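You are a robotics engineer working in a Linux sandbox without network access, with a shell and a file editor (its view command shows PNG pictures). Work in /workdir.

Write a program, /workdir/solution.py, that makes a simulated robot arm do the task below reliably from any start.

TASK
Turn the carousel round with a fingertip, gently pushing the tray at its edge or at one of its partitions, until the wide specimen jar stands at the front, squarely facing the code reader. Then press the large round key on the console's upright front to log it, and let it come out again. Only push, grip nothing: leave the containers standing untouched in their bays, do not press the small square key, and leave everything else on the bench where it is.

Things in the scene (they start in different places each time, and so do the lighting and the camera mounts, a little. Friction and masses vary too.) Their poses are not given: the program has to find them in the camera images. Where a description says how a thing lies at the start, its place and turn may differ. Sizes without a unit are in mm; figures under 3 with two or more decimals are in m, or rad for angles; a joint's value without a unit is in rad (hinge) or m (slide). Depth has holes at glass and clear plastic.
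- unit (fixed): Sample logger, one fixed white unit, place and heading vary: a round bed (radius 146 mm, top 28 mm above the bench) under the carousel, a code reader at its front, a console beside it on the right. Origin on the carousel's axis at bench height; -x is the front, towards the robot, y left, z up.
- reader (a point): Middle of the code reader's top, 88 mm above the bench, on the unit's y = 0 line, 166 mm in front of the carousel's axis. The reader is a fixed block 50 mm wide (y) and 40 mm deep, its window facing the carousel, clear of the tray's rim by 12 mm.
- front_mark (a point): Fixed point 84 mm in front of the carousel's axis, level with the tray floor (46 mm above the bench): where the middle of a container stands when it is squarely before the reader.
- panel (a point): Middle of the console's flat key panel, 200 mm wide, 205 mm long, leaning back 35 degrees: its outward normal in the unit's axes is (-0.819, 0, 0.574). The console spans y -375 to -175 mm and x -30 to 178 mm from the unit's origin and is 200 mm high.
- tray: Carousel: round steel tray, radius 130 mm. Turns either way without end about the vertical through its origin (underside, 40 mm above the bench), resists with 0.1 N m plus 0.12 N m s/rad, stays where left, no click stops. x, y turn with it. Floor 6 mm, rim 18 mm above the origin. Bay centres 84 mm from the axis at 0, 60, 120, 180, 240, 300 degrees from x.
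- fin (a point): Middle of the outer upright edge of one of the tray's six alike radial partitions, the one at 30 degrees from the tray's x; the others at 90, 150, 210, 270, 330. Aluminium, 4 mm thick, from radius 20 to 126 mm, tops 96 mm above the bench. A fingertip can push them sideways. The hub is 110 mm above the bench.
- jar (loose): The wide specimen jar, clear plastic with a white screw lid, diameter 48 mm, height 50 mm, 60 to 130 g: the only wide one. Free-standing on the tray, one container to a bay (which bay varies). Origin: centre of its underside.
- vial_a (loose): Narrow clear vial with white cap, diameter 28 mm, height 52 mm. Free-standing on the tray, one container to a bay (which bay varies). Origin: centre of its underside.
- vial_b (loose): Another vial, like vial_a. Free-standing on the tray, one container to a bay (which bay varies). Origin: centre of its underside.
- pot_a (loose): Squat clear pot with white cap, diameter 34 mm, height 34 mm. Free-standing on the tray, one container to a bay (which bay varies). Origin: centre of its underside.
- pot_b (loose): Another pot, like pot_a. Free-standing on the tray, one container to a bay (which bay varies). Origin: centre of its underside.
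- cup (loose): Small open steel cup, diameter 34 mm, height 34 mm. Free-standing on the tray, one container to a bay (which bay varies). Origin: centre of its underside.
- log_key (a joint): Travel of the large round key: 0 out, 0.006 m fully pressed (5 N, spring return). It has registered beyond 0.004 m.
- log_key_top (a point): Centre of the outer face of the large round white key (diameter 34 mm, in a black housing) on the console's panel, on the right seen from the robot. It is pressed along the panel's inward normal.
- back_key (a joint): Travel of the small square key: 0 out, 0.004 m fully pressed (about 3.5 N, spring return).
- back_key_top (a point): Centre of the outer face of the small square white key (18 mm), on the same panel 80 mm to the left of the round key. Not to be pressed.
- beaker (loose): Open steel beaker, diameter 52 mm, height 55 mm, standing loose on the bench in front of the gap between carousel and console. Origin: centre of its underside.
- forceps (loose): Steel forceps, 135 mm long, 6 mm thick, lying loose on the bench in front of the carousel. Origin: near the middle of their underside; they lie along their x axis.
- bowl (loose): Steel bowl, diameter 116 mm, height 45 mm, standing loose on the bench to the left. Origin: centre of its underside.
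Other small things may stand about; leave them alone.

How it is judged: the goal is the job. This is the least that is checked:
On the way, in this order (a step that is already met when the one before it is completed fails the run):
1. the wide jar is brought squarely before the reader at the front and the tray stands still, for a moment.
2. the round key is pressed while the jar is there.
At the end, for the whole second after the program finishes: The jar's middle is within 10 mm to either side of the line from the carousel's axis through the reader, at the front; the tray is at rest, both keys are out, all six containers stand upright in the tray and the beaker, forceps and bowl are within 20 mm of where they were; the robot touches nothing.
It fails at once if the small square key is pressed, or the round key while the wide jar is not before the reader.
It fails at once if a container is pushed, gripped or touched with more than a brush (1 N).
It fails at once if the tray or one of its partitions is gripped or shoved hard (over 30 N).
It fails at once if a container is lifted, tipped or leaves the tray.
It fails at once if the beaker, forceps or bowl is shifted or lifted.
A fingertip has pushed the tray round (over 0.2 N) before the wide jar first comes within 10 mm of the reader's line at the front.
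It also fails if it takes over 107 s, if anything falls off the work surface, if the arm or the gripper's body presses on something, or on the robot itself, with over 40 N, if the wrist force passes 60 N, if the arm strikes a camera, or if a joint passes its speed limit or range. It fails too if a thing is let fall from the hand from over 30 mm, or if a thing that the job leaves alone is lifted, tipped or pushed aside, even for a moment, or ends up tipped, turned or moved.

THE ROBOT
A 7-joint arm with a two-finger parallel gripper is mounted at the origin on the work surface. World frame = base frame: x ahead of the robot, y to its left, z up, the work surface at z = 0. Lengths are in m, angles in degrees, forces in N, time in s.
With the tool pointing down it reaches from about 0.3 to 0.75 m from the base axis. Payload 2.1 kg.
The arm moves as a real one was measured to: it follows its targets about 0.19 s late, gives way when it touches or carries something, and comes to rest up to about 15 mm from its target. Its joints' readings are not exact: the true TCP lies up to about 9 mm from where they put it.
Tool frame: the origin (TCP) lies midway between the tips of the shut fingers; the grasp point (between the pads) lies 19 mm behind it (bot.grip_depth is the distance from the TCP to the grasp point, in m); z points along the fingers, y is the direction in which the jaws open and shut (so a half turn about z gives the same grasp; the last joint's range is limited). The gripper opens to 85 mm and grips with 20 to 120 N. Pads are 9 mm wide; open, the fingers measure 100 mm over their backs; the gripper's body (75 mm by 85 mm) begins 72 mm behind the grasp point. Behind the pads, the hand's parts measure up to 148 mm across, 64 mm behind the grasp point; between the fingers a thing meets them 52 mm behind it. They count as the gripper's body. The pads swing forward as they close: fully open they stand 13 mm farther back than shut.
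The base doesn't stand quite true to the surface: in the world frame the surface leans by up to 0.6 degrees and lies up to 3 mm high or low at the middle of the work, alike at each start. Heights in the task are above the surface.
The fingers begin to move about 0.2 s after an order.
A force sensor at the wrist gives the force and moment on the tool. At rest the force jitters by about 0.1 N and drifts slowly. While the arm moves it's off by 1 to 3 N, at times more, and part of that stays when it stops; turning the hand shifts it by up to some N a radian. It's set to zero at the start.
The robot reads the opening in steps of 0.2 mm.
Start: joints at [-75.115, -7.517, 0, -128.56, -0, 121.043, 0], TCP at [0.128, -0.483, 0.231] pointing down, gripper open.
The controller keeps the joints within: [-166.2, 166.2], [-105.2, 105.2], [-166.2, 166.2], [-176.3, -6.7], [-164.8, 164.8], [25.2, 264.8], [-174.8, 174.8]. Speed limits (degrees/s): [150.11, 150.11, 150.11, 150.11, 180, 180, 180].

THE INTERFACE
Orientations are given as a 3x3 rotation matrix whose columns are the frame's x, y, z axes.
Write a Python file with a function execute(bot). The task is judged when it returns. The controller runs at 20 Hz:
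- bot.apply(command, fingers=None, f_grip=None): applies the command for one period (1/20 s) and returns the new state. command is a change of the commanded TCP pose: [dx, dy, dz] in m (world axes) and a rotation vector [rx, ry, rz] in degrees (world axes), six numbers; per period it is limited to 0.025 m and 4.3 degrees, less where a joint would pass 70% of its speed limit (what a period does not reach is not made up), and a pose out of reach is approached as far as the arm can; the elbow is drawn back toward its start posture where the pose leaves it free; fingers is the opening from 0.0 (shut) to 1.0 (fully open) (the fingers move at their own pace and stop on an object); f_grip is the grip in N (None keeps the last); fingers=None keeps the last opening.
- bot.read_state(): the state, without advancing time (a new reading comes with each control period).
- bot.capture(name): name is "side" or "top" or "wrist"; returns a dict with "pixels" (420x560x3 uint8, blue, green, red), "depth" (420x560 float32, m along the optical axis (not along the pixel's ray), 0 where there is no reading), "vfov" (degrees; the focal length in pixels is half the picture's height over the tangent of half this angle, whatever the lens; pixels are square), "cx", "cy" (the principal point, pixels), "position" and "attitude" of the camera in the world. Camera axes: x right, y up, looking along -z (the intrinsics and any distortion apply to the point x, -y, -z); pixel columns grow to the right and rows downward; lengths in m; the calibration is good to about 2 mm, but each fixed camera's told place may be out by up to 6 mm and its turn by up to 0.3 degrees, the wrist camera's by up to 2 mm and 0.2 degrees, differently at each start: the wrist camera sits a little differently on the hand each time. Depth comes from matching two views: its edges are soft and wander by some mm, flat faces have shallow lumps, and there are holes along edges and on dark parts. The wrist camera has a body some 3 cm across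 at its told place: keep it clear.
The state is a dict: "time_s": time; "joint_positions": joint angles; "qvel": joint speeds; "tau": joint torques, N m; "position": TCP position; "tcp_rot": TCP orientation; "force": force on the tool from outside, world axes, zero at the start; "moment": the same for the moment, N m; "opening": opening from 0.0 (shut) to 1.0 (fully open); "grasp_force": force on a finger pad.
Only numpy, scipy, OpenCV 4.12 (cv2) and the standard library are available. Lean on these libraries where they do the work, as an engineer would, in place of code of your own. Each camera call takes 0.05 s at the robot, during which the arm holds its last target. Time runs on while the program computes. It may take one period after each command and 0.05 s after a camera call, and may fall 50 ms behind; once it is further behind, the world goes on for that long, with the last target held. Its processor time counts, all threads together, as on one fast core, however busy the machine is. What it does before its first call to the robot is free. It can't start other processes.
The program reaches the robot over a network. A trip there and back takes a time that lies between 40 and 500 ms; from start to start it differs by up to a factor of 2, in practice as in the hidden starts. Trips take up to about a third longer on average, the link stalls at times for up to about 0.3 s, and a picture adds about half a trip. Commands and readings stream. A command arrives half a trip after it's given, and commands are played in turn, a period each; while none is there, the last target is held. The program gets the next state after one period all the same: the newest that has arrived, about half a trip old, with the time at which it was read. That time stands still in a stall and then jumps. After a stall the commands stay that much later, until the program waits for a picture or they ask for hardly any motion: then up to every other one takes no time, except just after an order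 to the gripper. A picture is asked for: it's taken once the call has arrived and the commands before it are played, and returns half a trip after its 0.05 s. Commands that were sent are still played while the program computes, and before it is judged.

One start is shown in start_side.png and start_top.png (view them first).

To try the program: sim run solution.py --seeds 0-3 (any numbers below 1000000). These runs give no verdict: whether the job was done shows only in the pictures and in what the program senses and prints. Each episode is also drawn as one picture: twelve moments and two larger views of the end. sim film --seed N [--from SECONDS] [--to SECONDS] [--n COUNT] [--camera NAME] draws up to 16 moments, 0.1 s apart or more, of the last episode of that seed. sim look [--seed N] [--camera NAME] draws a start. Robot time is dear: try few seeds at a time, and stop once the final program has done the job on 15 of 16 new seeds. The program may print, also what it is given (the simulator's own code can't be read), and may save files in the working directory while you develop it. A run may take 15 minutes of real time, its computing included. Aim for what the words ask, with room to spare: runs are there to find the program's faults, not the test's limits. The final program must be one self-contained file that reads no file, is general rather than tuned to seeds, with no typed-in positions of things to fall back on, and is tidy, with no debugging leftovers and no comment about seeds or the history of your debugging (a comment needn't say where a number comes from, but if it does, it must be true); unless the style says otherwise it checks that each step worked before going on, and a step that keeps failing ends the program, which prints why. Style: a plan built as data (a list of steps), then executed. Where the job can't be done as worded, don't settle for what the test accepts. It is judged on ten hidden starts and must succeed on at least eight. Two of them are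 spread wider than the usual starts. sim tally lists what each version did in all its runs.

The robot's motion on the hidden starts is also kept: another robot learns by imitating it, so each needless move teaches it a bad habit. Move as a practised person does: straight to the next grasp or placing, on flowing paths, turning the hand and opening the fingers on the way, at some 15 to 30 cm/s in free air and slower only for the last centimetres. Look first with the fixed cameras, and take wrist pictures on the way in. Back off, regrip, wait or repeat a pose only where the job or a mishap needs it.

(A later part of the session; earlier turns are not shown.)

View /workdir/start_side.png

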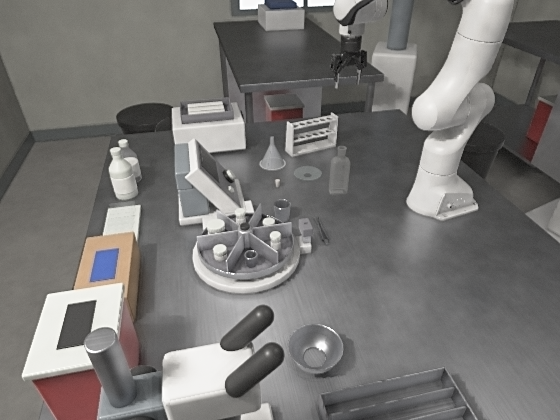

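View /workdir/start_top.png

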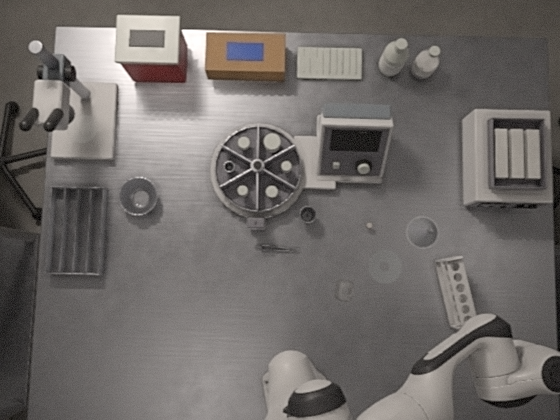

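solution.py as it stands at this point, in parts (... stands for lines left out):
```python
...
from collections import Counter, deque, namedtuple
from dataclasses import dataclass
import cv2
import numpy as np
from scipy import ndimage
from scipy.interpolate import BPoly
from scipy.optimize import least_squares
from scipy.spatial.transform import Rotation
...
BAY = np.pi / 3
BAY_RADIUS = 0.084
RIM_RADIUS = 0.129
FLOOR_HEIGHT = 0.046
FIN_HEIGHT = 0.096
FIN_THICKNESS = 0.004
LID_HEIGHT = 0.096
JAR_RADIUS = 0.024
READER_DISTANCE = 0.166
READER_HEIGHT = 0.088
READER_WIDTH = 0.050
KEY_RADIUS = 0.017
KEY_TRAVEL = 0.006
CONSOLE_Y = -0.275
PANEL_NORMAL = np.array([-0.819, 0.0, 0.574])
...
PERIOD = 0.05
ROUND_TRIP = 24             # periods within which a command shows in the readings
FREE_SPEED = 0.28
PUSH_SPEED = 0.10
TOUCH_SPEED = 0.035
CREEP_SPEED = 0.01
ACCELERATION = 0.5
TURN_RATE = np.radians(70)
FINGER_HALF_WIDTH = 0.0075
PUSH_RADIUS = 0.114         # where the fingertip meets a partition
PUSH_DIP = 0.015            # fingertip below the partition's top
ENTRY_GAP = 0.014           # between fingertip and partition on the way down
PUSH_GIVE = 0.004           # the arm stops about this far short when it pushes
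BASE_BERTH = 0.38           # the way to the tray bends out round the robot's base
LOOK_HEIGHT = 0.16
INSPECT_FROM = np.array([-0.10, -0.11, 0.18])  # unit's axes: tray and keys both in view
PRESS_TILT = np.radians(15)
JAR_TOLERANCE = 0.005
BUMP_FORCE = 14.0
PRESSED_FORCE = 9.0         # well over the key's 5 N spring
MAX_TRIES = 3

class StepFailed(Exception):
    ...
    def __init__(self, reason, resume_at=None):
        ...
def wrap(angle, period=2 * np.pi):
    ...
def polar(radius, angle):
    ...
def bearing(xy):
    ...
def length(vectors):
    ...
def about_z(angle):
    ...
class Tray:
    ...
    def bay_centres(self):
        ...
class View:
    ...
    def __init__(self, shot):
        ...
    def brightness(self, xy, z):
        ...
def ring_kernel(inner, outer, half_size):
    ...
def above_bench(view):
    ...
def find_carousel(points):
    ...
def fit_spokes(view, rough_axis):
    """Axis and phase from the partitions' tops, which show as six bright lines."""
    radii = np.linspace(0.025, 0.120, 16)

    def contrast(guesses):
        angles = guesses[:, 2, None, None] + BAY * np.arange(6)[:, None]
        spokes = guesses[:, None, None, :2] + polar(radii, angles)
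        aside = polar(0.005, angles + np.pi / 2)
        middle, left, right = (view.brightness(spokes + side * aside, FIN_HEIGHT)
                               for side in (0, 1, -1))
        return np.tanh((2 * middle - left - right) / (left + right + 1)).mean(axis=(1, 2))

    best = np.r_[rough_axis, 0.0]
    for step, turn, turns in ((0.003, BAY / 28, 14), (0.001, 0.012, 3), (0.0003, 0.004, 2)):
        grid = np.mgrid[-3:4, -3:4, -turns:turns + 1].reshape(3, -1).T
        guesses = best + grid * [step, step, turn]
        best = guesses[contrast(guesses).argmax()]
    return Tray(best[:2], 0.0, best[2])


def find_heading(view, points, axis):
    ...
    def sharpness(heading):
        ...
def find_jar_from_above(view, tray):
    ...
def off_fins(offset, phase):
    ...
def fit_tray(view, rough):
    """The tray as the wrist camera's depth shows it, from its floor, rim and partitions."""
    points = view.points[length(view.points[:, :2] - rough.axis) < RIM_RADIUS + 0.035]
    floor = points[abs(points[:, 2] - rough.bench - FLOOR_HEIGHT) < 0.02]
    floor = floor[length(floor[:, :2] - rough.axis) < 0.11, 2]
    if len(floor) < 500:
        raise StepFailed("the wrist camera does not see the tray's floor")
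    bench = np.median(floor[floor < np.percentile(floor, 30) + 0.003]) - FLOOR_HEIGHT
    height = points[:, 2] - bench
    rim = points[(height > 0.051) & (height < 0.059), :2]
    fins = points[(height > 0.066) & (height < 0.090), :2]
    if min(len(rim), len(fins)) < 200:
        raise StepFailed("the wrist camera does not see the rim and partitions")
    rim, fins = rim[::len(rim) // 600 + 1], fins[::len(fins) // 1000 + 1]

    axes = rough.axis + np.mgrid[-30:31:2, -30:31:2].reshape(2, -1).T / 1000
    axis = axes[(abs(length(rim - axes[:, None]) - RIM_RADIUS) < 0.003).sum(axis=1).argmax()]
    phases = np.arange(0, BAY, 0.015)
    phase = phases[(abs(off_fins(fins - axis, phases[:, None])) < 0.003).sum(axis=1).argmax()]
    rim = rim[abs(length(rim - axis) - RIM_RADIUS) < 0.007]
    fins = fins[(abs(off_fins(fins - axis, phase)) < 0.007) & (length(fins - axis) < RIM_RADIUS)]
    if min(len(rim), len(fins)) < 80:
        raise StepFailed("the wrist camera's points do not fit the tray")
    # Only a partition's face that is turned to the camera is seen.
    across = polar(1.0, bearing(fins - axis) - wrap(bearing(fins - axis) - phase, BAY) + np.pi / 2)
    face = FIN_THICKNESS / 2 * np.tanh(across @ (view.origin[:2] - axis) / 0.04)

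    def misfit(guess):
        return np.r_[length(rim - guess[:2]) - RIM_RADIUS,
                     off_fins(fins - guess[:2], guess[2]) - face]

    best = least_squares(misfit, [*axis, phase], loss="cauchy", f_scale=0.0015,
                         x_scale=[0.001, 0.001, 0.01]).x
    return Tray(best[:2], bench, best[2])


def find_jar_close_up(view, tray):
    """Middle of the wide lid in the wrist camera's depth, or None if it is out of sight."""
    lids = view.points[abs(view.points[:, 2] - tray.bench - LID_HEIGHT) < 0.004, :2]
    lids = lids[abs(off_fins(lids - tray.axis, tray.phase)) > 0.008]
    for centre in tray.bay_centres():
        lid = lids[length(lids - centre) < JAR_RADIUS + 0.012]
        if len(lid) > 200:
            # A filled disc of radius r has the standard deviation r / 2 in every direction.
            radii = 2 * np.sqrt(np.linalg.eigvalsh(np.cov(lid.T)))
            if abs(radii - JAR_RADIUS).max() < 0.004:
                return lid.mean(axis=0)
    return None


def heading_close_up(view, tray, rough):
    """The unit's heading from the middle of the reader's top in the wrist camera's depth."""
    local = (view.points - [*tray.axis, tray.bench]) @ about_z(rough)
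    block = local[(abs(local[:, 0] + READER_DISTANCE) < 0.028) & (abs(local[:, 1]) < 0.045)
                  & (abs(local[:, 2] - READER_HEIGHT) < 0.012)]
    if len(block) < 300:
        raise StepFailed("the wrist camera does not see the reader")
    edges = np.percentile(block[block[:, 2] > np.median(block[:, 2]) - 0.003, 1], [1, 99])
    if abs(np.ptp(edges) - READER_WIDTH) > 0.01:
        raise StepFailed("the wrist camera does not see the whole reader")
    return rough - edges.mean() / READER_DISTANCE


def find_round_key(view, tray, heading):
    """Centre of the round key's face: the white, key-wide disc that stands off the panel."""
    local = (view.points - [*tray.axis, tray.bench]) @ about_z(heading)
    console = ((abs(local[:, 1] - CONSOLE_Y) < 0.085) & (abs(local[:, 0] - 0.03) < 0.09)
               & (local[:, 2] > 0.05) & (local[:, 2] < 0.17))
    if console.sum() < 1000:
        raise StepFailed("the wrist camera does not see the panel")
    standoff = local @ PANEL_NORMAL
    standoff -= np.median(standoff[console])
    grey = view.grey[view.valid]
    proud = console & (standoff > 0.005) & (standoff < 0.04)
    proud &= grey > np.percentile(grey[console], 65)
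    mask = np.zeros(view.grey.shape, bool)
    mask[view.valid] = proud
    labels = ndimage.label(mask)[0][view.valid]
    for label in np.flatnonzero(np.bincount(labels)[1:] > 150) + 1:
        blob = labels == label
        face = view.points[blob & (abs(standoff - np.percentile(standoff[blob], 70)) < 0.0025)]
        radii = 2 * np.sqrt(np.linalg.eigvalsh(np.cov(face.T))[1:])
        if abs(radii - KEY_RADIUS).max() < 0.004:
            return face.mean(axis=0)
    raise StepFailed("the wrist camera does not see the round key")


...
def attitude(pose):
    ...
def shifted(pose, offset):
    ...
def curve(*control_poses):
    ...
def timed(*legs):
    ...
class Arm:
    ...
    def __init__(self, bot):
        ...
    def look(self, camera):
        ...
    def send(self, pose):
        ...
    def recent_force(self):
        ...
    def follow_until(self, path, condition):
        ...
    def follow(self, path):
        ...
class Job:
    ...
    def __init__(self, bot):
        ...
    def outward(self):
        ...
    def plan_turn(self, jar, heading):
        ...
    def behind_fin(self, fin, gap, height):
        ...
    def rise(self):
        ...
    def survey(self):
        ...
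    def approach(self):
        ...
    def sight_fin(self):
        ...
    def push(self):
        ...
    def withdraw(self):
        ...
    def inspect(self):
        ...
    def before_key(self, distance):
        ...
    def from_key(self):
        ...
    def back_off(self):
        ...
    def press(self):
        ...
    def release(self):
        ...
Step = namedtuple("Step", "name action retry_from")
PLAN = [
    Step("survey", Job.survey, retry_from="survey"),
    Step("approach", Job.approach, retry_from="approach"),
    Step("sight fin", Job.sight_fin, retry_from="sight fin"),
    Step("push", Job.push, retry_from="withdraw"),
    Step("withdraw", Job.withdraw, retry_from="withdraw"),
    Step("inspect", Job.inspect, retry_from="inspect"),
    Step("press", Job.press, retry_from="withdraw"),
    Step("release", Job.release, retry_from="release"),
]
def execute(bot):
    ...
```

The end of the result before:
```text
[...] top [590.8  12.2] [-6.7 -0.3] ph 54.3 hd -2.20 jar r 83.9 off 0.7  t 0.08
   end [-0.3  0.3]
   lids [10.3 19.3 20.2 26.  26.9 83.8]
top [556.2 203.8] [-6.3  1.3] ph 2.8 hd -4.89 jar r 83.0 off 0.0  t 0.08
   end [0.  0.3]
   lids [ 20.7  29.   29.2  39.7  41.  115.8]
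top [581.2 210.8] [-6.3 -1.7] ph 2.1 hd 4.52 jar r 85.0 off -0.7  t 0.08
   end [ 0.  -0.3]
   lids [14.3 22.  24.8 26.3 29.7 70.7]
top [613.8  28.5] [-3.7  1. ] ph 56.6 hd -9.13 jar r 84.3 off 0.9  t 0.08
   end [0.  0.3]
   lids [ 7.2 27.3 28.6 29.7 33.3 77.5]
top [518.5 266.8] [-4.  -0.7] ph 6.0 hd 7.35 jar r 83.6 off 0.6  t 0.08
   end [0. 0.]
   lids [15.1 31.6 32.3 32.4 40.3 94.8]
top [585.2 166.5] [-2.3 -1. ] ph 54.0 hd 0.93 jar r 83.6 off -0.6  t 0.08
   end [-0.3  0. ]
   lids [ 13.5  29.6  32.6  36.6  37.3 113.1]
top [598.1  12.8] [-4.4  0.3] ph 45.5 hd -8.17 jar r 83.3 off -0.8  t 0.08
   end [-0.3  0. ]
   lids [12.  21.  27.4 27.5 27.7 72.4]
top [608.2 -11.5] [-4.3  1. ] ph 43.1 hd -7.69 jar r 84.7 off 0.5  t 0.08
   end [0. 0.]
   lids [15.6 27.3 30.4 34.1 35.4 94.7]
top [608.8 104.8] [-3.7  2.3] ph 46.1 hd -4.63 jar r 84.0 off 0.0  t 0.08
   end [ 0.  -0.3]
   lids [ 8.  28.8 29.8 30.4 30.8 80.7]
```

```bash
cd /workdir; sed -i 's/np.mgrid\[-3:4, -3:4, -turns/np.mgrid[-4:5, -4:5, -turns/; s/\[-0.10, -0.11, 0.18\]/[-0.10, -0.122, 0.18]/' solution.py
cat > t3.py <<'E'
import pickle,glob,numpy as np
src=open('solution.py').read().replace("            if abs(radii - JAR","            if radii[1]>.018: print(' jar',radii*1e3,end='')\n            if abs(radii - JAR").replace("        if abs(radii - KEY","        print(' key',radii*1e3,len(face),end='')\n        if abs(radii - KEY").replace("    if abs(np.ptp(edges)","    print(' rd %.1f'%(np.ptp(edges)*1e3),end='')\n    if abs(np.ptp(edges)").replace("    # Only a partition","    print(' n',len(rim),len(fins),end='')\n    # Only")
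exec(src);np.set_printoptions(precision=1,suppress=True)
for f in sorted(glob.glob('old/r_*')+glob.glob('data/r_*')):
    d=pickle.load(open(f,'rb'));M={m[0]:m for m in d['marks'][::-1]}
    fit_tray(View(d['caps'][1][1]),Tray(**M['approach'][3]))
    v=View(d['caps'][2][1]);T=fit_tray(v,Tray(**M['inspect'][3]));h=heading_close_up(v,T,M['inspect'][4]);find_jar_close_up(v,T);find_round_key(v,T,h);print()
E
python3 t3.py
cat solution.py harness.txt > dev.py; cat >> dev.py <<'E'
_sv=Job.survey
def _bad(job):
    _sv(job); job.turn*=1+np.radians(12)/abs(job.turn)
PLAN[0]=PLAN[0]._replace(action=_bad)
E
sim run dev.py --seeds 10
```

```text
 n 349 470 n 293 560 rd 46.3 jar [22.6 23.9] key [15.9 16.5] 993
 n 377 491 n 305 534 rd 45.8 jar [22.9 23.7] key [15.4 16.7] 1103
 n 339 332 n 307 531 rd 46.6 jar [23.1 23.8] key [15.7 16.1] 918
 n 336 391 n 284 553 rd 46.2 jar [23.1 23.5] key [15.2 15.8] 878
 n 326 403 n 323 560 rd 46.5 jar [23.1 23.7] key [15.5 16.1] 857
 n 322 232 n 321 575 rd 46.5 jar [23.1 23.9] key [15.9 16.4] 931
 n 356 295 n 311 556 rd 47.0 jar [23.  23.9] key [15.6 16.5] 961
 n 384 310 n 298 578 rd 46.6 jar [23.  24.2] key [15.1 16.4] 789
 n 334 402 n 314 568 rd 46.2 jar [23.1 24. ] key [15.3 16.3] 794
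 n 331 259 n 333 587 rd 46.6 jar [22.6 23.9] key [15.4 15.8] 925
seed 10: ran (23.67 s, 0.28 s of it while the program computed)
  peaks (forces smoothed over 0.04 s; joint_speed as a share of its limit): {'wrist_N': 13.37, 'joint_speed': 0.38}
  printed:
    the jar stands -22.5 mm off the reader's line
    inspect: the jar is not squarely before the reader
    the jar stands -0.4 mm off the reader's line
    the jar is logged
    data/r_1799222357697.pkl T 21.3 axis [ 0.614 -0.008] hd -6.8 turn 154 fin 128 TOP CHECK [-83.9  -1.9]
    entry gap 10.6 max 10.6 | r 109..116 z 75..81 | n low gaps 1 | bump 3.1
    key local [  -0.6 -311.3   91.3] deepest -4.6 lateral [ 3.2 -5.1] trip 0.26
seed 10 drawn, picture: /workdir/pics/film_19_10.png
1 run
```

```bash
cd /workdir; sed -i 's/if abs(radii - KEY_RADIUS).max() < 0.004/if abs(radii - KEY_RADIUS).max() < 0.005/' solution.py; awk 'length>100' solution.py; sed -n '15,62p;275,520p' solution.py; sim run solution.py --seeds 200-207
```

```text
    reader = ((abs(length(offset) - READER_DISTANCE) < 0.028) & (abs(height - READER_HEIGHT) < 0.024)
                              (curve(clear, shifted(clear, [0, 0, 0.05]), midway, goal), FREE_SPEED)))
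from scipy.spatial.transform import Rotation

# The unit's dimensions, in its own axes.
BAY = np.pi / 3
BAY_RADIUS = 0.084
RIM_RADIUS = 0.129
FLOOR_HEIGHT = 0.046
FIN_HEIGHT = 0.096
FIN_THICKNESS = 0.004
LID_HEIGHT = 0.096
JAR_RADIUS = 0.024
READER_DISTANCE = 0.166
READER_HEIGHT = 0.088
READER_WIDTH = 0.050
KEY_RADIUS = 0.017
KEY_TRAVEL = 0.006
CONSOLE_Y = -0.275
PANEL_NORMAL = np.array([-0.819, 0.0, 0.574])

# How the hand works.
PERIOD = 0.05
ROUND_TRIP = 24             # periods within which a command shows in the readings
FREE_SPEED = 0.28
PUSH_SPEED = 0.10
TOUCH_SPEED = 0.035
CREEP_SPEED = 0.01
ACCELERATION = 0.5
TURN_RATE = np.radians(70)
FINGER_HALF_WIDTH = 0.0075
PUSH_RADIUS = 0.114         # where the fingertip meets a partition
PUSH_DIP = 0.015            # fingertip below the partition's top
ENTRY_GAP = 0.014           # between fingertip and partition on the way down
PUSH_GIVE = 0.004           # the arm stops about this far short when it pushes
BASE_BERTH = 0.38           # the way to the tray bends out round the robot's base
LOOK_HEIGHT = 0.16
INSPECT_FROM = np.array([-0.10, -0.122, 0.18])  # unit's axes: tray and keys both in view
PRESS_TILT = np.radians(15)
JAR_TOLERANCE = 0.005
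BUMP_FORCE = 14.0
PRESSED_FORCE = 9.0         # well over the key's 5 N spring
MAX_TRIES = 3


class StepFailed(Exception):
    """A step's check did not pass; resume_at overrides the plan's usual retry point."""

    def __init__(self, reason, resume_at=None):
        super().__init__(reason)
    if abs(np.ptp(edges) - READER_WIDTH) > 0.01:
        raise StepFailed("the wrist camera does not see the whole reader")
    return rough - edges.mean() / READER_DISTANCE


def find_round_key(view, tray, heading):
    """Centre of the round key's face: the white, key-wide disc that stands off the panel."""
    local = (view.points - [*tray.axis, tray.bench]) @ about_z(heading)
    console = ((abs(local[:, 1] - CONSOLE_Y) < 0.085) & (abs(local[:, 0] - 0.03) < 0.09)
               & (local[:, 2] > 0.05) & (local[:, 2] < 0.17))
    if console.sum() < 1000:
        raise StepFailed("the wrist camera does not see the panel")
    standoff = local @ PANEL_NORMAL
    standoff -= np.median(standoff[console])
    grey = view.grey[view.valid]
    proud = console & (standoff > 0.005) & (standoff < 0.04)
    proud &= grey > np.percentile(grey[console], 65)
    mask = np.zeros(view.grey.shape, bool)
    mask[view.valid] = proud
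    labels = ndimage.label(mask)[0][view.valid]
    for label in np.flatnonzero(np.bincount(labels)[1:] > 150) + 1:
        blob = labels == label
        face = view.points[blob & (abs(standoff - np.percentile(standoff[blob], 70)) < 0.0025)]
        radii = 2 * np.sqrt(np.linalg.eigvalsh(np.cov(face.T))[1:])
        if abs(radii - KEY_RADIUS).max() < 0.005:
            return face.mean(axis=0)
    raise StepFailed("the wrist camera does not see the round key")


# ---------------------------------------------------------------- moving

def attitude(pose):
    return Rotation.from_euler("ZYX", [pose[3], -pose[4], np.pi])


def shifted(pose, offset):
    return pose + np.r_[offset, 0, 0]


def curve(*control_poses):
    """Closely spaced poses along a Bezier curve."""
    return BPoly(np.array(control_poses)[:, None], [0, 1])(np.linspace(0, 1, 80))


def timed(*legs):
    """One pose per period along (poses, top speed) legs, from rest to rest without a stop."""
    poses = np.vstack([leg for leg, _ in legs])
    limit = np.concatenate([np.full(len(leg), speed) for leg, speed in legs])
    steps = np.diff(poses, axis=0)
    distance = np.maximum(length(steps[:, :3]), length(steps[:, 3:]) * limit[1:] / TURN_RATE)
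    along = np.r_[0, np.cumsum(distance + 1e-9)]
    limit[[0, -1]] = 0
    speed = np.sqrt(limit ** 2 + 2 * ACCELERATION * abs(along[:, None] - along)).min(axis=1)
    times = np.r_[0, np.cumsum(2 * np.diff(along) / (speed[1:] + speed[:-1]))]
    ticks = np.arange(0, times[-1] + 2 * PERIOD, PERIOD)
    samples = np.column_stack([np.interp(ticks, times, column) for column in poses.T])
    return ndimage.uniform_filter1d(samples, 3, axis=0, mode="nearest")


class Arm:
    """Streams poses to the robot, with the fingers shut to make one fingertip."""

    def __init__(self, bot):
        self.bot = bot
        self.state = bot.read_state()
        self.pose = np.r_[self.state["position"], bearing(self.state["tcp_rot"][:, 0]), 0.0]
        self.forces = deque([self.state["force"]], maxlen=12)

    def look(self, camera):
        return View(self.bot.capture(camera))

    def send(self, pose):
        shift = pose[:3] - self.pose[:3]
        turn = (attitude(pose) * attitude(self.pose).inv()).as_rotvec(degrees=True)
        self.state = self.bot.apply(np.r_[shift, turn], fingers=0.0, f_grip=20.0)
        self.pose = pose
        self.forces.append(self.state["force"])

    def recent_force(self):
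        """The sensor's recent level; it drifts, so only changes from it mean contact."""
        return np.median(self.forces, axis=0)

    def follow_until(self, path, condition):
        """Follow a path until the condition holds, and tell whether it did."""
        for pose in path:
            self.send(pose)
            if condition():
                return True
        return False

    def follow(self, path):
        """Follow a path that should need little force; after a bump, retrace the last of it."""
        for index, pose in enumerate(path):
            self.send(pose)
            if length(self.state["force"] - self.recent_force()) > BUMP_FORCE:
                for earlier in path[index::-1][:ROUND_TRIP]:
                    self.send(earlier)
                raise StepFailed("the hand bumped into something")


# ---------------------------------------------------------------- the job

class Job:
    """What is known of the scene, and the steps that act on it."""

    def __init__(self, bot):
        self.arm = Arm(bot)
        self.tray = None
        self.heading = None     # of the unit
        self.turn = None        # that the tray still has to make
        self.fin = None         # the pushed partition's bearing from the unit's x axis
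        self.key = None         # centre of the round key's face

    @property
    def outward(self):
        return about_z(self.heading) @ PANEL_NORMAL

    def plan_turn(self, jar, heading):
        """Take the short way round, by the partition whose arc keeps most to the front."""
        jar_angle = bearing(jar - self.tray.axis) - self.heading
        self.turn = wrap(heading + np.pi - bearing(jar - self.tray.axis))
        fins = self.tray.phase - self.heading + BAY * np.arange(6)
        bays = fins - np.sign(self.turn) * BAY / 2
        fins = fins[abs(wrap(bays - jar_angle)) > BAY / 2]   # the fingertip shuns the jar's bay
        off_front = wrap(fins + self.turn / 2 - np.pi)
        self.fin = np.pi + off_front[abs(off_front).argmin()] - self.turn / 2

    def behind_fin(self, fin, gap, height):
        """Pose with the back of one finger towards a partition and the camera outside the tray."""
        angle = self.heading + fin
        behind = np.sign(self.turn) * (FIN_THICKNESS / 2 + FINGER_HALF_WIDTH + gap)
        place = self.tray.axis + polar(PUSH_RADIUS, angle) - polar(behind, angle + np.pi / 2)
        return np.r_[place, self.tray.bench + height, angle - np.pi, 0.0]

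    def rise(self):
        """A leg straight up until the fingertip is clear of the tray and its containers."""
        start = self.arm.pose
        climb = max(self.tray.bench + FIN_HEIGHT + 0.015 - start[2], 0)
        return curve(start, shifted(start, [0, 0, climb]))

    def survey(self):
        view = self.arm.look("top")
        points = above_bench(view)
        self.tray = fit_spokes(view, find_carousel(points))
        self.heading = find_heading(view, points, self.tray.axis)
        self.plan_turn(find_jar_from_above(view, self.tray), self.heading)

    def approach(self):
        rise = self.rise()
        start, goal = rise[-1], self.behind_fin(self.fin, ENTRY_GAP, LOOK_HEIGHT)
        first, second = start + np.outer([0.35, 0.9], goal - start)
        first[:2] *= max(1, BASE_BERTH / length(first[:2]))
        first[2] = second[2] = max(start[2], goal[2])
        self.arm.follow(timed((rise, PUSH_SPEED), (curve(start, first, second, goal), FREE_SPEED)))

    def sight_fin(self):
        self.tray = fit_tray(self.arm.look("wrist"), self.tray)
        change = wrap(self.tray.phase - self.heading - self.fin, BAY)
        if abs(change) > np.radians(8):
            raise StepFailed("the partition is not where it was seen before")
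        self.fin += change

    def push(self):
        level, end = FIN_HEIGHT - PUSH_DIP, self.fin + self.turn
        start = self.arm.pose
        over = self.behind_fin(self.fin, ENTRY_GAP, FIN_HEIGHT + 0.015)
        low = self.behind_fin(self.fin, ENTRY_GAP, level + 0.006)
        corner = self.behind_fin(self.fin, ENTRY_GAP, level)
        arc = np.array([self.behind_fin(fin, -PUSH_GIVE, level)
                        for fin in np.linspace(self.fin, end, 160)])
        to_go = np.linspace(abs(self.turn) * PUSH_RADIUS, 0, len(arc))
        self.arm.follow(timed((curve(start, shifted(over, [0, 0, 0.025]), over), FREE_SPEED),
                              (curve(over, low), PUSH_SPEED),
                              (curve(low, corner, corner, arc[0]), TOUCH_SPEED),
                              (arc[to_go > 0.008], PUSH_SPEED),
                              (arc[to_go <= 0.008], TOUCH_SPEED)))

    def withdraw(self):
        start = self.arm.pose
        away = polar(0.006 * np.sign(self.turn), start[3] + np.pi / 2)
        clear = shifted(self.rise()[-1], [*away, 0])
        place = np.r_[self.tray.axis, self.tray.bench] + about_z(self.heading) @ INSPECT_FROM
        goal = np.r_[place, self.heading, PRESS_TILT]
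        midway = (clear + goal) / 2
        midway[2] = goal[2]
        self.arm.follow(timed((curve(start, clear), PUSH_SPEED),
                              (curve(clear, shifted(clear, [0, 0, 0.05]), midway, goal), FREE_SPEED)))

    def inspect(self):
        view = self.arm.look("wrist")
        self.tray = fit_tray(view, self.tray)
        heading = heading_close_up(view, self.tray, self.heading)
        jar = find_jar_close_up(view, self.tray)
        if jar is None:
            raise StepFailed("the wide jar is not in sight", resume_at="survey")
        ahead, aside = (jar - self.tray.axis) @ about_z(heading)[:2, :2]
        print(f"the jar stands {1000 * aside:+.1f} mm off the reader's line")
        if ahead > 0 or abs(aside) > JAR_TOLERANCE:
            self.plan_turn(jar, heading)
            raise StepFailed("the jar is not squarely before the reader", resume_at="approach")
        # An error in the hand's yaw reading turns all that the wrist camera sees about the
        # fingertip; the heading from the top camera tells by how much.
        key, tip = find_round_key(view, self.tray, heading), self.arm.pose[:3]
        self.key = tip + about_z(self.heading - heading) @ (key - tip)

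    def before_key(self, distance):
        """Pose on the key's axis, a distance out from its face."""
        return np.r_[self.key + distance * self.outward, self.heading, PRESS_TILT]

    def from_key(self):
        """The fingertip's measured distance out from the key's face, and off the key's axis."""
        offset = self.arm.state["position"] - self.key
        return offset @ self.outward, length(np.cross(offset, self.outward))

    def back_off(self):
        """Leave the key along its axis, and tell whether the fingertip came clear."""
        clear = self.before_key(0.05)
        for pose in timed((curve(self.arm.pose, clear), 0.15)):
            self.arm.send(pose)
        return self.arm.follow_until([clear] * ROUND_TRIP, lambda: self.from_key()[0] > 0.02)

    def press(self):
        """Go in along the panel's normal until the force shows that the key is at its stop."""
        arm = self.arm
        # The arm gives way by about 1 mm per N, so the last targets lie well behind the face.
        wide, lined_up, near = map(self.before_key, (0.065, 0.03, 0.01))
        down, deepest = map(self.before_key, (-0.018, -0.032))
        path = timed((curve(arm.pose, wide, lined_up), FREE_SPEED),
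                     (curve(lined_up, near), PUSH_SPEED),
                     (curve(near, down), TOUCH_SPEED),
                     (curve(down, deepest), CREEP_SPEED))
        in_the_air = (path[:, :3] - self.key) @ self.outward > -0.003
        arm.follow(path[in_the_air])
        unloaded = arm.recent_force()
        stopped = arm.follow_until(
            [*path[~in_the_air], *[deepest] * ROUND_TRIP],
            lambda: (arm.state["force"] - unloaded) @ self.outward > PRESSED_FORCE)
        out, aside = self.from_key()
        if not stopped or not -2 * KEY_TRAVEL < out < 0.004 or aside > KEY_RADIUS - 0.005:
            self.back_off()
            raise StepFailed("the fingertip did not feel the key go down to its stop")

    def release(self):
        if not self.back_off():
            raise StepFailed("the fingertip has not left the key")

seed 200: ran (13.18 s, 0.07 s of it while the program computed)
  peaks (forces smoothed over 0.04 s; joint_speed as a share of its limit): {'wrist_N': 17.06, 'joint_speed': 0.31}
  printed:
    the jar stands -1.9 mm off the reader's line
    the jar is logged
seed 201: ran (24.44 s, 0.11 s of it while the program computed)
  peaks (forces smoothed over 0.04 s; joint_speed as a share of its limit): {'wrist_N': 16.81, 'joint_speed': 0.4}
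  printed:
    the jar stands -5.3 mm off the reader's line
    inspect: the jar is not squarely before the reader
    the jar stands +0.8 mm off the reader's line
    the jar is logged
seed 202: ran (14.82 s, 0.1 s of it while the program computed)
  peaks (forces smoothed over 0.04 s; joint_speed as a share of its limit): {'wrist_N': 15.53, 'joint_speed': 0.31}
  printed:
    the jar stands -2.2 mm off the reader's line
    the jar is logged
seed 203: ran (15.96 s, 0.11 s of it while the program computed)
  peaks (forces smoothed over 0.04 s; joint_speed as a share of its limit): {'wrist_N': 11.29, 'joint_speed': 0.37}
  printed:
    the jar stands -3.2 mm off the reader's line
    the jar is logged
seed 204: ran (17.61 s, 0.07 s of it while the program computed)
  peaks (forces smoothed over 0.04 s; joint_speed as a share of its limit): {'wrist_N': 16.17, 'joint_speed': 0.44}
  printed:
    the jar stands -4.2 mm off the reader's line
    the jar is logged
seed 205: ran (16.86 s, 0.07 s of it while the program computed)
  peaks (forces smoothed over 0.04 s; joint_speed as a share of its limit): {'wrist_N': 16.12, 'joint_speed': 0.51}
  printed:
    the jar stands -1.9 mm off the reader's line
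    the jar is logged
seed 206: ran (13.78 s, 0.07 s of it while the program computed)
  peaks (forces smoothed over 0.04 s; joint_speed as a share of its limit): {'wrist_N': 13.4, 'joint_speed': 0.31}
  printed:
    the jar stands -1.4 mm off the reader's line
    the jar is logged
seed 207: ran (16.02 s, 0.09 s of it while the program computed)
  peaks (forces smoothed over 0.04 s; joint_speed as a share of its limit): {'wrist_N': 9.72, 'joint_speed': 0.37}
  printed:
    the jar stands -1.8 mm off the reader's line
    the jar is logged
seed 200 drawn, picture: /workdir/pics/film_27_200.png
seed 201 drawn, picture: /workdir/pics/film_27_201.png
seed 202 drawn, picture: /workdir/pics/film_27_202.png
seed 203 drawn, picture: /workdir/pics/film_27_203.png
seed 204 drawn, picture: /workdir/pics/film_27_204.png
seed 205 drawn, picture: /workdir/pics/film_27_205.png
seed 206 drawn, picture: /workdir/pics/film_27_206.png
seed 207 drawn, picture: /workdir/pics/film_27_207.png
8 run
```

```bash
cd /workdir; python3 - <<'E'
s=open('solution.py').read()
def r(a,b):
    global s
    assert s.count(a)==1,a
    s=s.replace(a,b)
r('''        self.tray = fit_tray(self.arm.look("wrist"), self.tray)
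        change = wrap(self.tray.phase - self.heading - self.fin, BAY)
        if abs(change) > np.radians(8):
            raise StepFailed("the partition is not where it was seen before")
        self.fin += change
''','''        seen = fit_tray(self.arm.look("wrist"), self.tray)
        twist = wrap(seen.phase - self.tray.phase, BAY)
        if abs(twist) > np.radians(8):
            raise StepFailed("the partition is not where it was seen before", resume_at="withdraw")
        *axis, bench = self.untwist(np.r_[seen.axis, seen.bench], twist)
        self.tray = Tray(np.array(axis), bench, self.tray.phase)
''')
r('''        # An error in the hand's yaw reading turns all that the wrist camera sees about the
        # fingertip; the heading from the top camera tells by how much.
        key, tip = find_round_key(view, self.tray, heading), self.arm.pose[:3]
        self.key = tip + about_z(self.heading - heading) @ (key - tip)
''','''        self.key = self.untwist(find_round_key(view, self.tray, heading), heading - self.heading)
''')
r('''    def survey(self):''','''    def untwist(self, point, twist):
        """Correct a point from the wrist camera for an error in the hand's yaw reading.

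        Such an error turns all that the camera sees about the fingertip; the twist of a
        direction against the same direction as seen before tells by how much.
        """
        tip = self.arm.pose[:3]
        return tip + about_z(-twist) @ (point - tip)

    def survey(self):''')
r('''    reader = ((abs(length(offset) - READER_DISTANCE) < 0.028) & (abs(height - READER_HEIGHT) < 0.024)
              & (abs(bearing(-offset)) < np.radians(55)))''','''    reader = ((abs(length(offset) - READER_DISTANCE) < 0.028)
              & (abs(height - READER_HEIGHT) < 0.024) & (abs(bearing(-offset)) < np.radians(55)))''')
r('''        self.arm.follow(timed((curve(start, clear), PUSH_SPEED),
                              (curve(clear, shifted(clear, [0, 0, 0.05]), midway, goal), FREE_SPEED)))''','''        across = curve(clear, shifted(clear, [0, 0, 0.05]), midway, goal)
        self.arm.follow(timed((curve(start, clear), PUSH_SPEED), (across, FREE_SPEED)))''')
r("JAR_TOLERANCE = 0.005","JAR_TOLERANCE = 0.006")
open('solution.py','w').write(s)
E
cat solution.py harness.txt > dev.py; sim run dev.py --seeds 201; sim run dev.py --seeds 204
```

```text
seed 201: ran (19.96 s, 0.35 s of it while the program computed)
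  peaks (forces smoothed over 0.04 s; joint_speed as a share of its limit): {'wrist_N': 14.48, 'joint_speed': 0.4}
  printed:
    the jar stands -2.6 mm off the reader's line
    the jar is logged
    data/r_1799222457268.pkl T 17.0 axis [0.593 0.186] hd 1.0 turn 149 fin 122 TOP CHECK [-84.   -3.2]
    entry gap 9.9 max 9.9 | r 113..118 z 73..81 | n low gaps 1 | bump 3.5
    key local [  -1.3 -311.6   89.6] deepest -4.2 lateral [ 1.  -5.2] trip 0.4
seed 201 drawn, picture: /workdir/pics/film_28_201.png
1 run
seed 204: ran (18.55 s, 0.31 s of it while the program computed)
  peaks (forces smoothed over 0.04 s; joint_speed as a share of its limit): {'wrist_N': 16.12, 'joint_speed': 0.44}
  printed:
    the jar stands -2.1 mm off the reader's line
    the jar is logged
    data/r_1799222478513.pkl T 16.1 axis [0.531 0.239] hd -4.9 turn 155 fin 115 TOP CHECK [-84.   -1.6]
    entry gap 9.7 max 10.2 | r 113..118 z 73..80 | n low gaps 1 | bump 2.9
    key local [  -0.9 -309.5   88.8] deepest -4.8 lateral [-0.8 -4.5] trip 0.29
seed 204 drawn, picture: /workdir/pics/film_29_204.png
1 run
```

```bash
cd /workdir; sed -i 's/PUSH_DIP = 0.015/PUSH_DIP = 0.013/' solution.py; sim run solution.py --seeds 300-315 | grep -v drawn; sim tally | tail -4
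```

```text
seed 300: ran (15.34 s, 0.1 s of it while the program computed)
  peaks (forces smoothed over 0.04 s; joint_speed as a share of its limit): {'wrist_N': 12.88, 'joint_speed': 0.39}
  printed:
    the jar stands -0.7 mm off the reader's line
    the jar is logged
seed 301: ran (16.89 s, 0.1 s of it while the program computed)
  peaks (forces smoothed over 0.04 s; joint_speed as a share of its limit): {'wrist_N': 11.27, 'joint_speed': 0.56}
  printed:
    the jar stands +0.6 mm off the reader's line
    the jar is logged
seed 302: ran (14.45 s, 0.1 s of it while the program computed)
  peaks (forces smoothed over 0.04 s; joint_speed as a share of its limit): {'wrist_N': 16.44, 'joint_speed': 0.32}
  printed:
    the jar stands -0.7 mm off the reader's line
    the jar is logged
seed 303: ran (16.86 s, 0.1 s of it while the program computed)
  peaks (forces smoothed over 0.04 s; joint_speed as a share of its limit): {'wrist_N': 15.66, 'joint_speed': 0.43}
  printed:
    the jar stands +0.8 mm off the reader's line
    the jar is logged
seed 304: ran (17.82 s, 0.07 s of it while the program computed)
  peaks (forces smoothed over 0.04 s; joint_speed as a share of its limit): {'wrist_N': 12.7, 'joint_speed': 0.38}
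  printed:
    the jar stands -1.4 mm off the reader's line
    the jar is logged
seed 305: ran (14.51 s, 0.07 s of it while the program computed)
  peaks (forces smoothed over 0.04 s; joint_speed as a share of its limit): {'wrist_N': 17.32, 'joint_speed': 0.37}
  printed:
    the jar stands +1.2 mm off the reader's line
    the jar is logged
seed 306: ran (14.95 s, 0.09 s of it while the program computed)
  peaks (forces smoothed over 0.04 s; joint_speed as a share of its limit): {'wrist_N': 17.13, 'joint_speed': 0.5}
  printed:
    the jar stands +0.2 mm off the reader's line
    the jar is logged
seed 307: ran (16.27 s, 0.07 s of it while the program computed)
  peaks (forces smoothed over 0.04 s; joint_speed as a share of its limit): {'wrist_N': 10.18, 'joint_speed': 0.56}
  printed:
    the jar stands -0.8 mm off the reader's line
    the jar is logged
seed 308: ran (17.57 s, 0.06 s of it while the program computed)
  peaks (forces smoothed over 0.04 s; joint_speed as a share of its limit): {'wrist_N': 10.65, 'joint_speed': 0.4}
  printed:
    the jar stands -0.7 mm off the reader's line
    the jar is logged
seed 309: ran (17.19 s, 0.07 s of it while the program computed)
  peaks (forces smoothed over 0.04 s; joint_speed as a share of its limit): {'wrist_N': 12.41, 'joint_speed': 0.37}
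  printed:
    the jar stands -0.1 mm off the reader's line
    the jar is logged
seed 310: ran (15.5 s, 0.07 s of it while the program computed)
  peaks (forces smoothed over 0.04 s; joint_speed as a share of its limit): {'wrist_N': 15.91, 'joint_speed': 0.5}
  printed:
    the jar stands +0.8 mm off the reader's line
    the jar is logged
seed 311: ran (14.09 s, 0.07 s of it while the program computed)
  peaks (forces smoothed over 0.04 s; joint_speed as a share of its limit): {'wrist_N': 15.83, 'joint_speed': 0.28}
  printed:
    the jar stands -1.1 mm off the reader's line
    the jar is logged
seed 312: ran (16.64 s, 0.07 s of it while the program computed)
  peaks (forces smoothed over 0.04 s; joint_speed as a share of its limit): {'wrist_N': 15.65, 'joint_speed': 0.43}
  printed:
    the jar stands -1.3 mm off the reader's line
    the jar is logged
seed 313: ran (17.98 s, 0.06 s of it while the program computed)
  peaks (forces smoothed over 0.04 s; joint_speed as a share of its limit): {'wrist_N': 12.58, 'joint_speed': 0.54}
  printed:
    the jar stands -0.2 mm off the reader's line
    the jar is logged
seed 314: ran (15.79 s, 0.07 s of it while the program computed)
  peaks (forces smoothed over 0.04 s; joint_speed as a share of its limit): {'wrist_N': 11.36, 'joint_speed': 0.36}
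  printed:
    the jar stands -1.3 mm off the reader's line
    the jar is logged
seed 315: ran (14.3 s, 0.09 s of it while the program computed)
  peaks (forces smoothed over 0.04 s; joint_speed as a share of its limit): {'wrist_N': 16.21, 'joint_speed': 0.36}
  printed:
    the jar stands +0.6 mm off the reader's line
    the jar is logged
16 run
version 6, dev.py: 1 runs, on seeds 10; peak wrist force 13 N, highest fall 0 mm, largest shift of a thing to be left alone 0 mm
version 7, solution.py: 8 runs, on seeds 200-207; peak wrist force 17 N, highest fall 0 mm, largest shift of a thing to be left alone 0 mm
version 8, dev.py: 2 runs, on seeds 201,204; peak wrist force 16 N, highest fall 0 mm, largest shift of a thing to be left alone 0 mm
version 9, solution.py as it stands: 16 runs, on seeds 300-315; peak wrist force 17 N, highest fall 0 mm, largest shift of a thing to be left alone 0 mm
```

```bash
cd /workdir; python3 - <<'E'
import cv2,glob,numpy as np
ims=[cv2.imread(glob.glob('pics/film_*_%d.png'%s)[0])[675+70:675+330,600+90:600+460] for s in range(300,316)]
ims=[cv2.resize(i,None,fx=1.25,fy=1.25,interpolation=cv2.INTER_CUBIC) for i in ims]
cv2.imwrite('a.png',np.vstack([np.hstack(ims[i:i+4]) for i in range(0,16,4)]))
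E
sim film --seed 313 --from 3.5 --to 11 --n 16 --camera wrist; cp pics/part_*_313.png b.png; sim tally | head -5
```

View /workdir/a.png

View /workdir/b.png

```text
picture: /workdir/pics/part_1_313.png
version 1, grab.py: 6 runs, on seeds 0-5; peak wrist force 0 N, highest fall 0 mm, largest shift of a thing to be left alone 0 mm
version 2, exp1.py: 2 runs, on seeds 0-1; peak wrist force 1 N, highest fall 0 mm, largest shift of a thing to be left alone 0 mm
version 3, dev.py: 2 runs, on seeds 0-1; peak wrist force 21 N, highest fall 0 mm, largest shift of a thing to be left alone 0 mm
version 4, dev.py: 4 runs, on seeds 2-5; peak wrist force 17 N, highest fall 0 mm, largest shift of a thing to be left alone 0 mm
version 5, dev.py: 4 runs, on seeds 6-9; peak wrist force 18 N, highest fall 0 mm, largest shift of a thing to be left alone 0 mm
```

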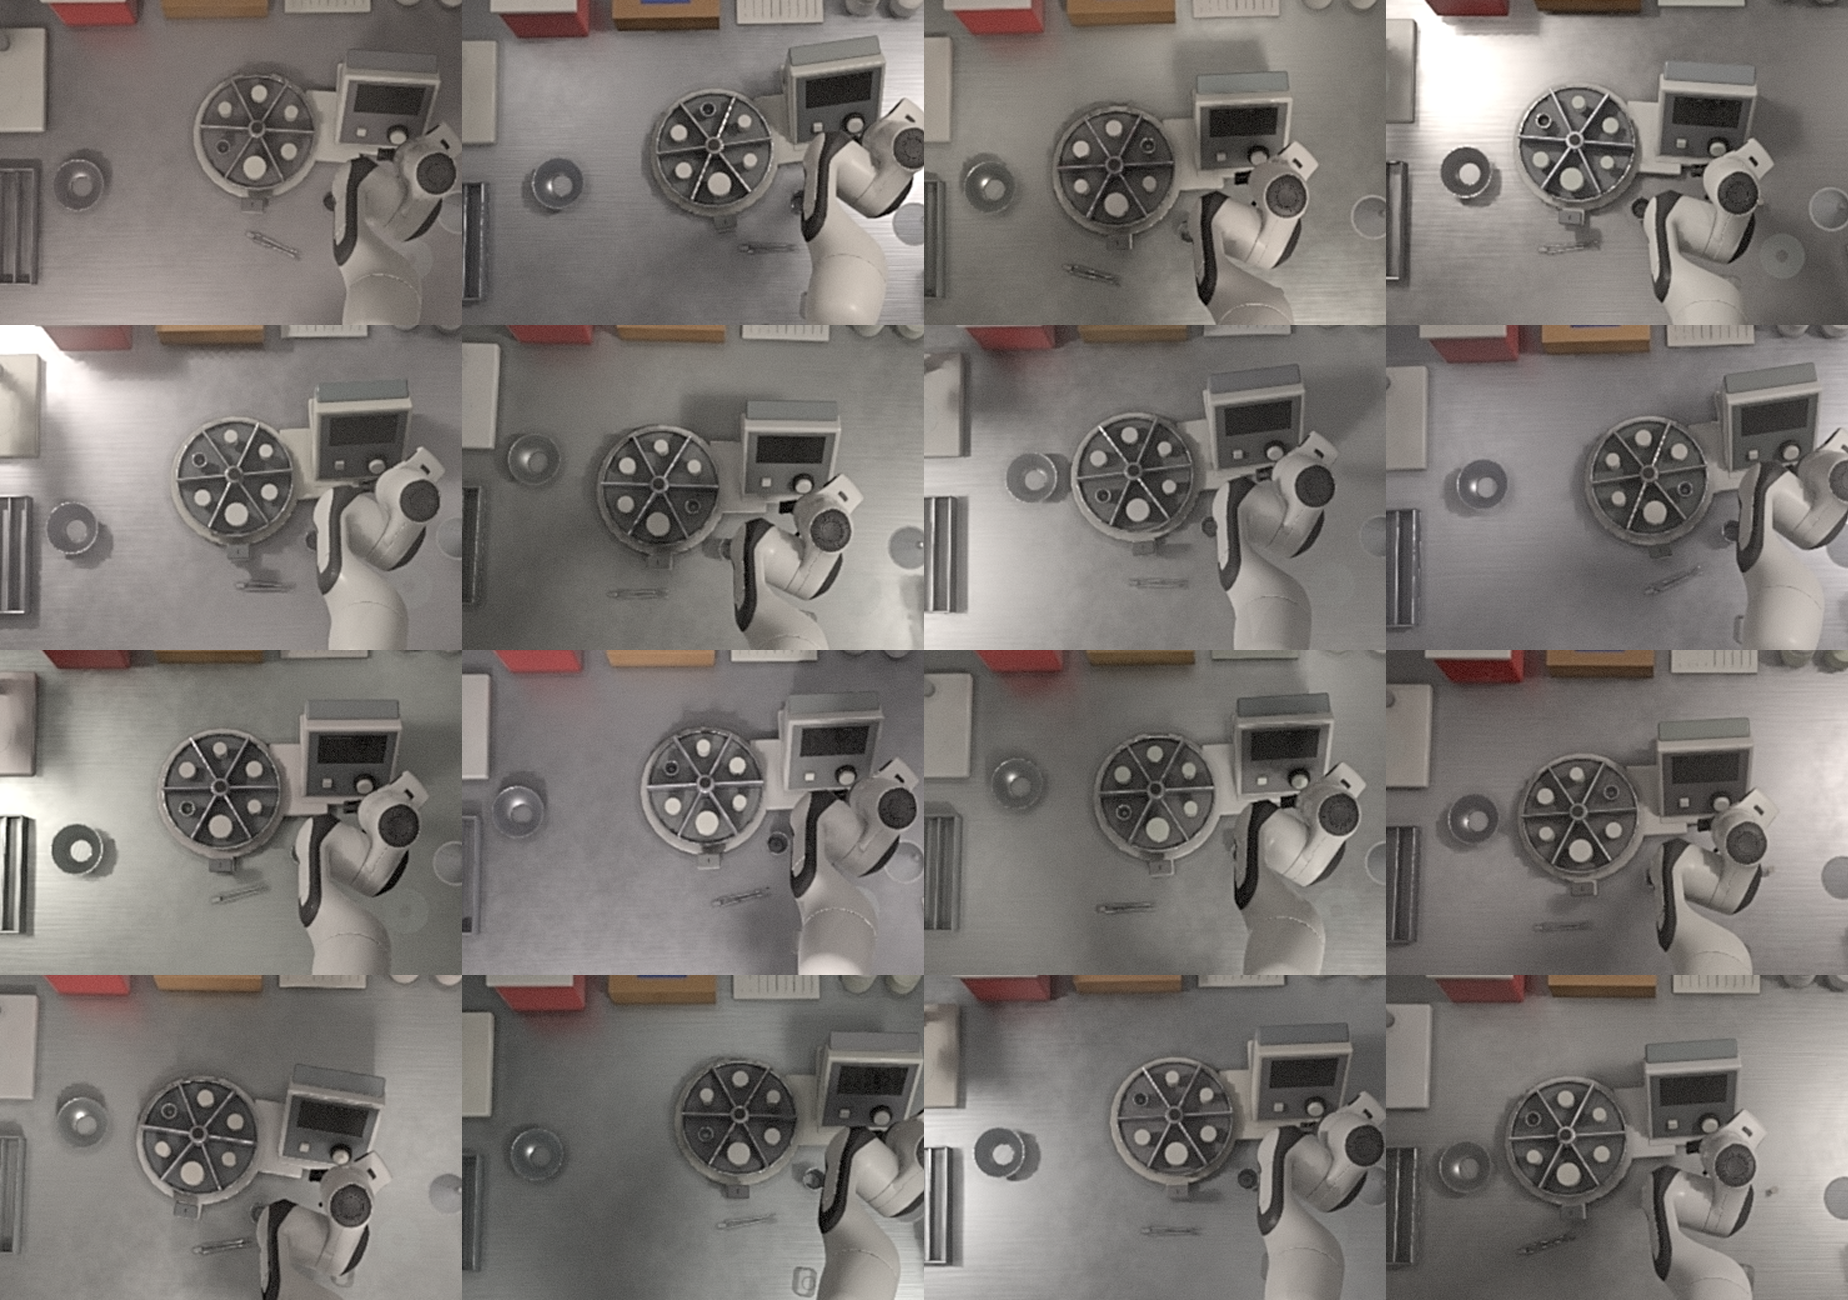

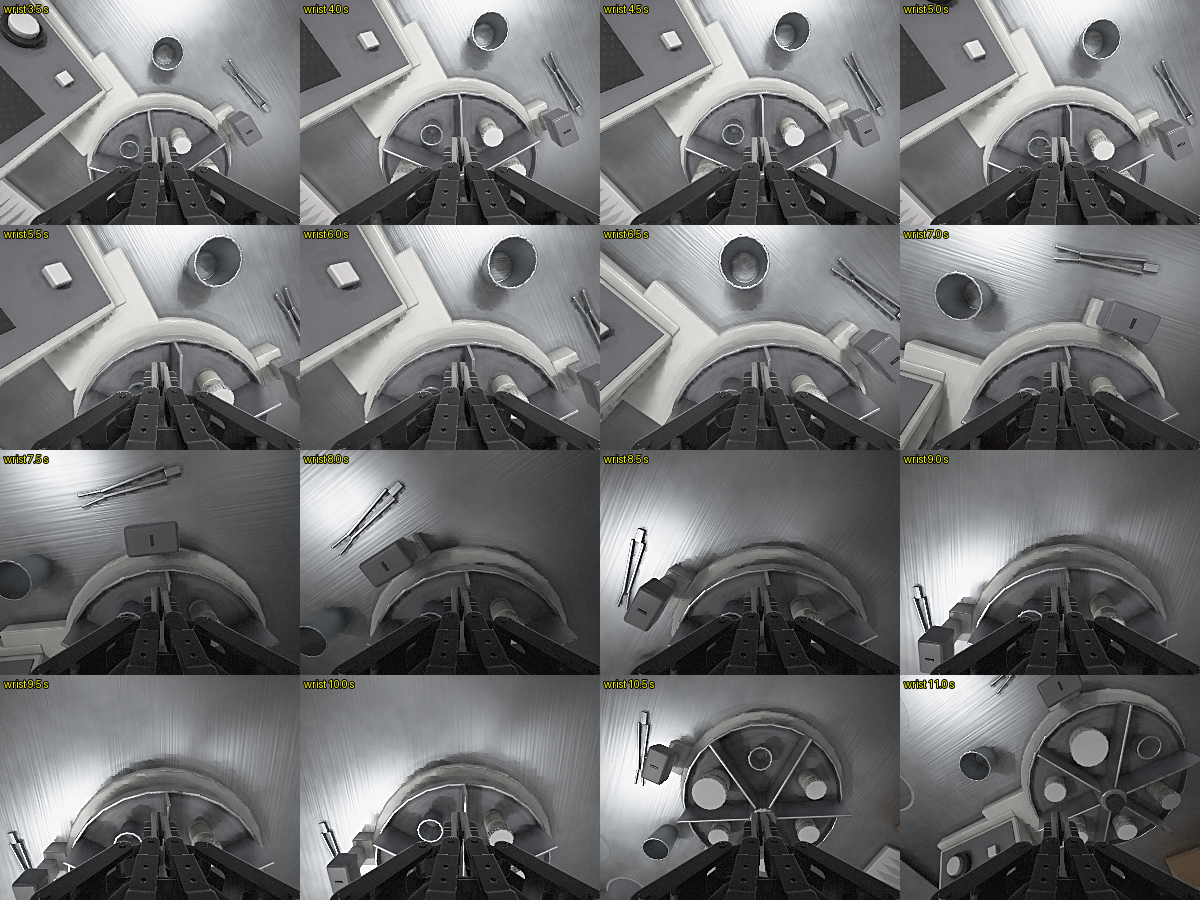

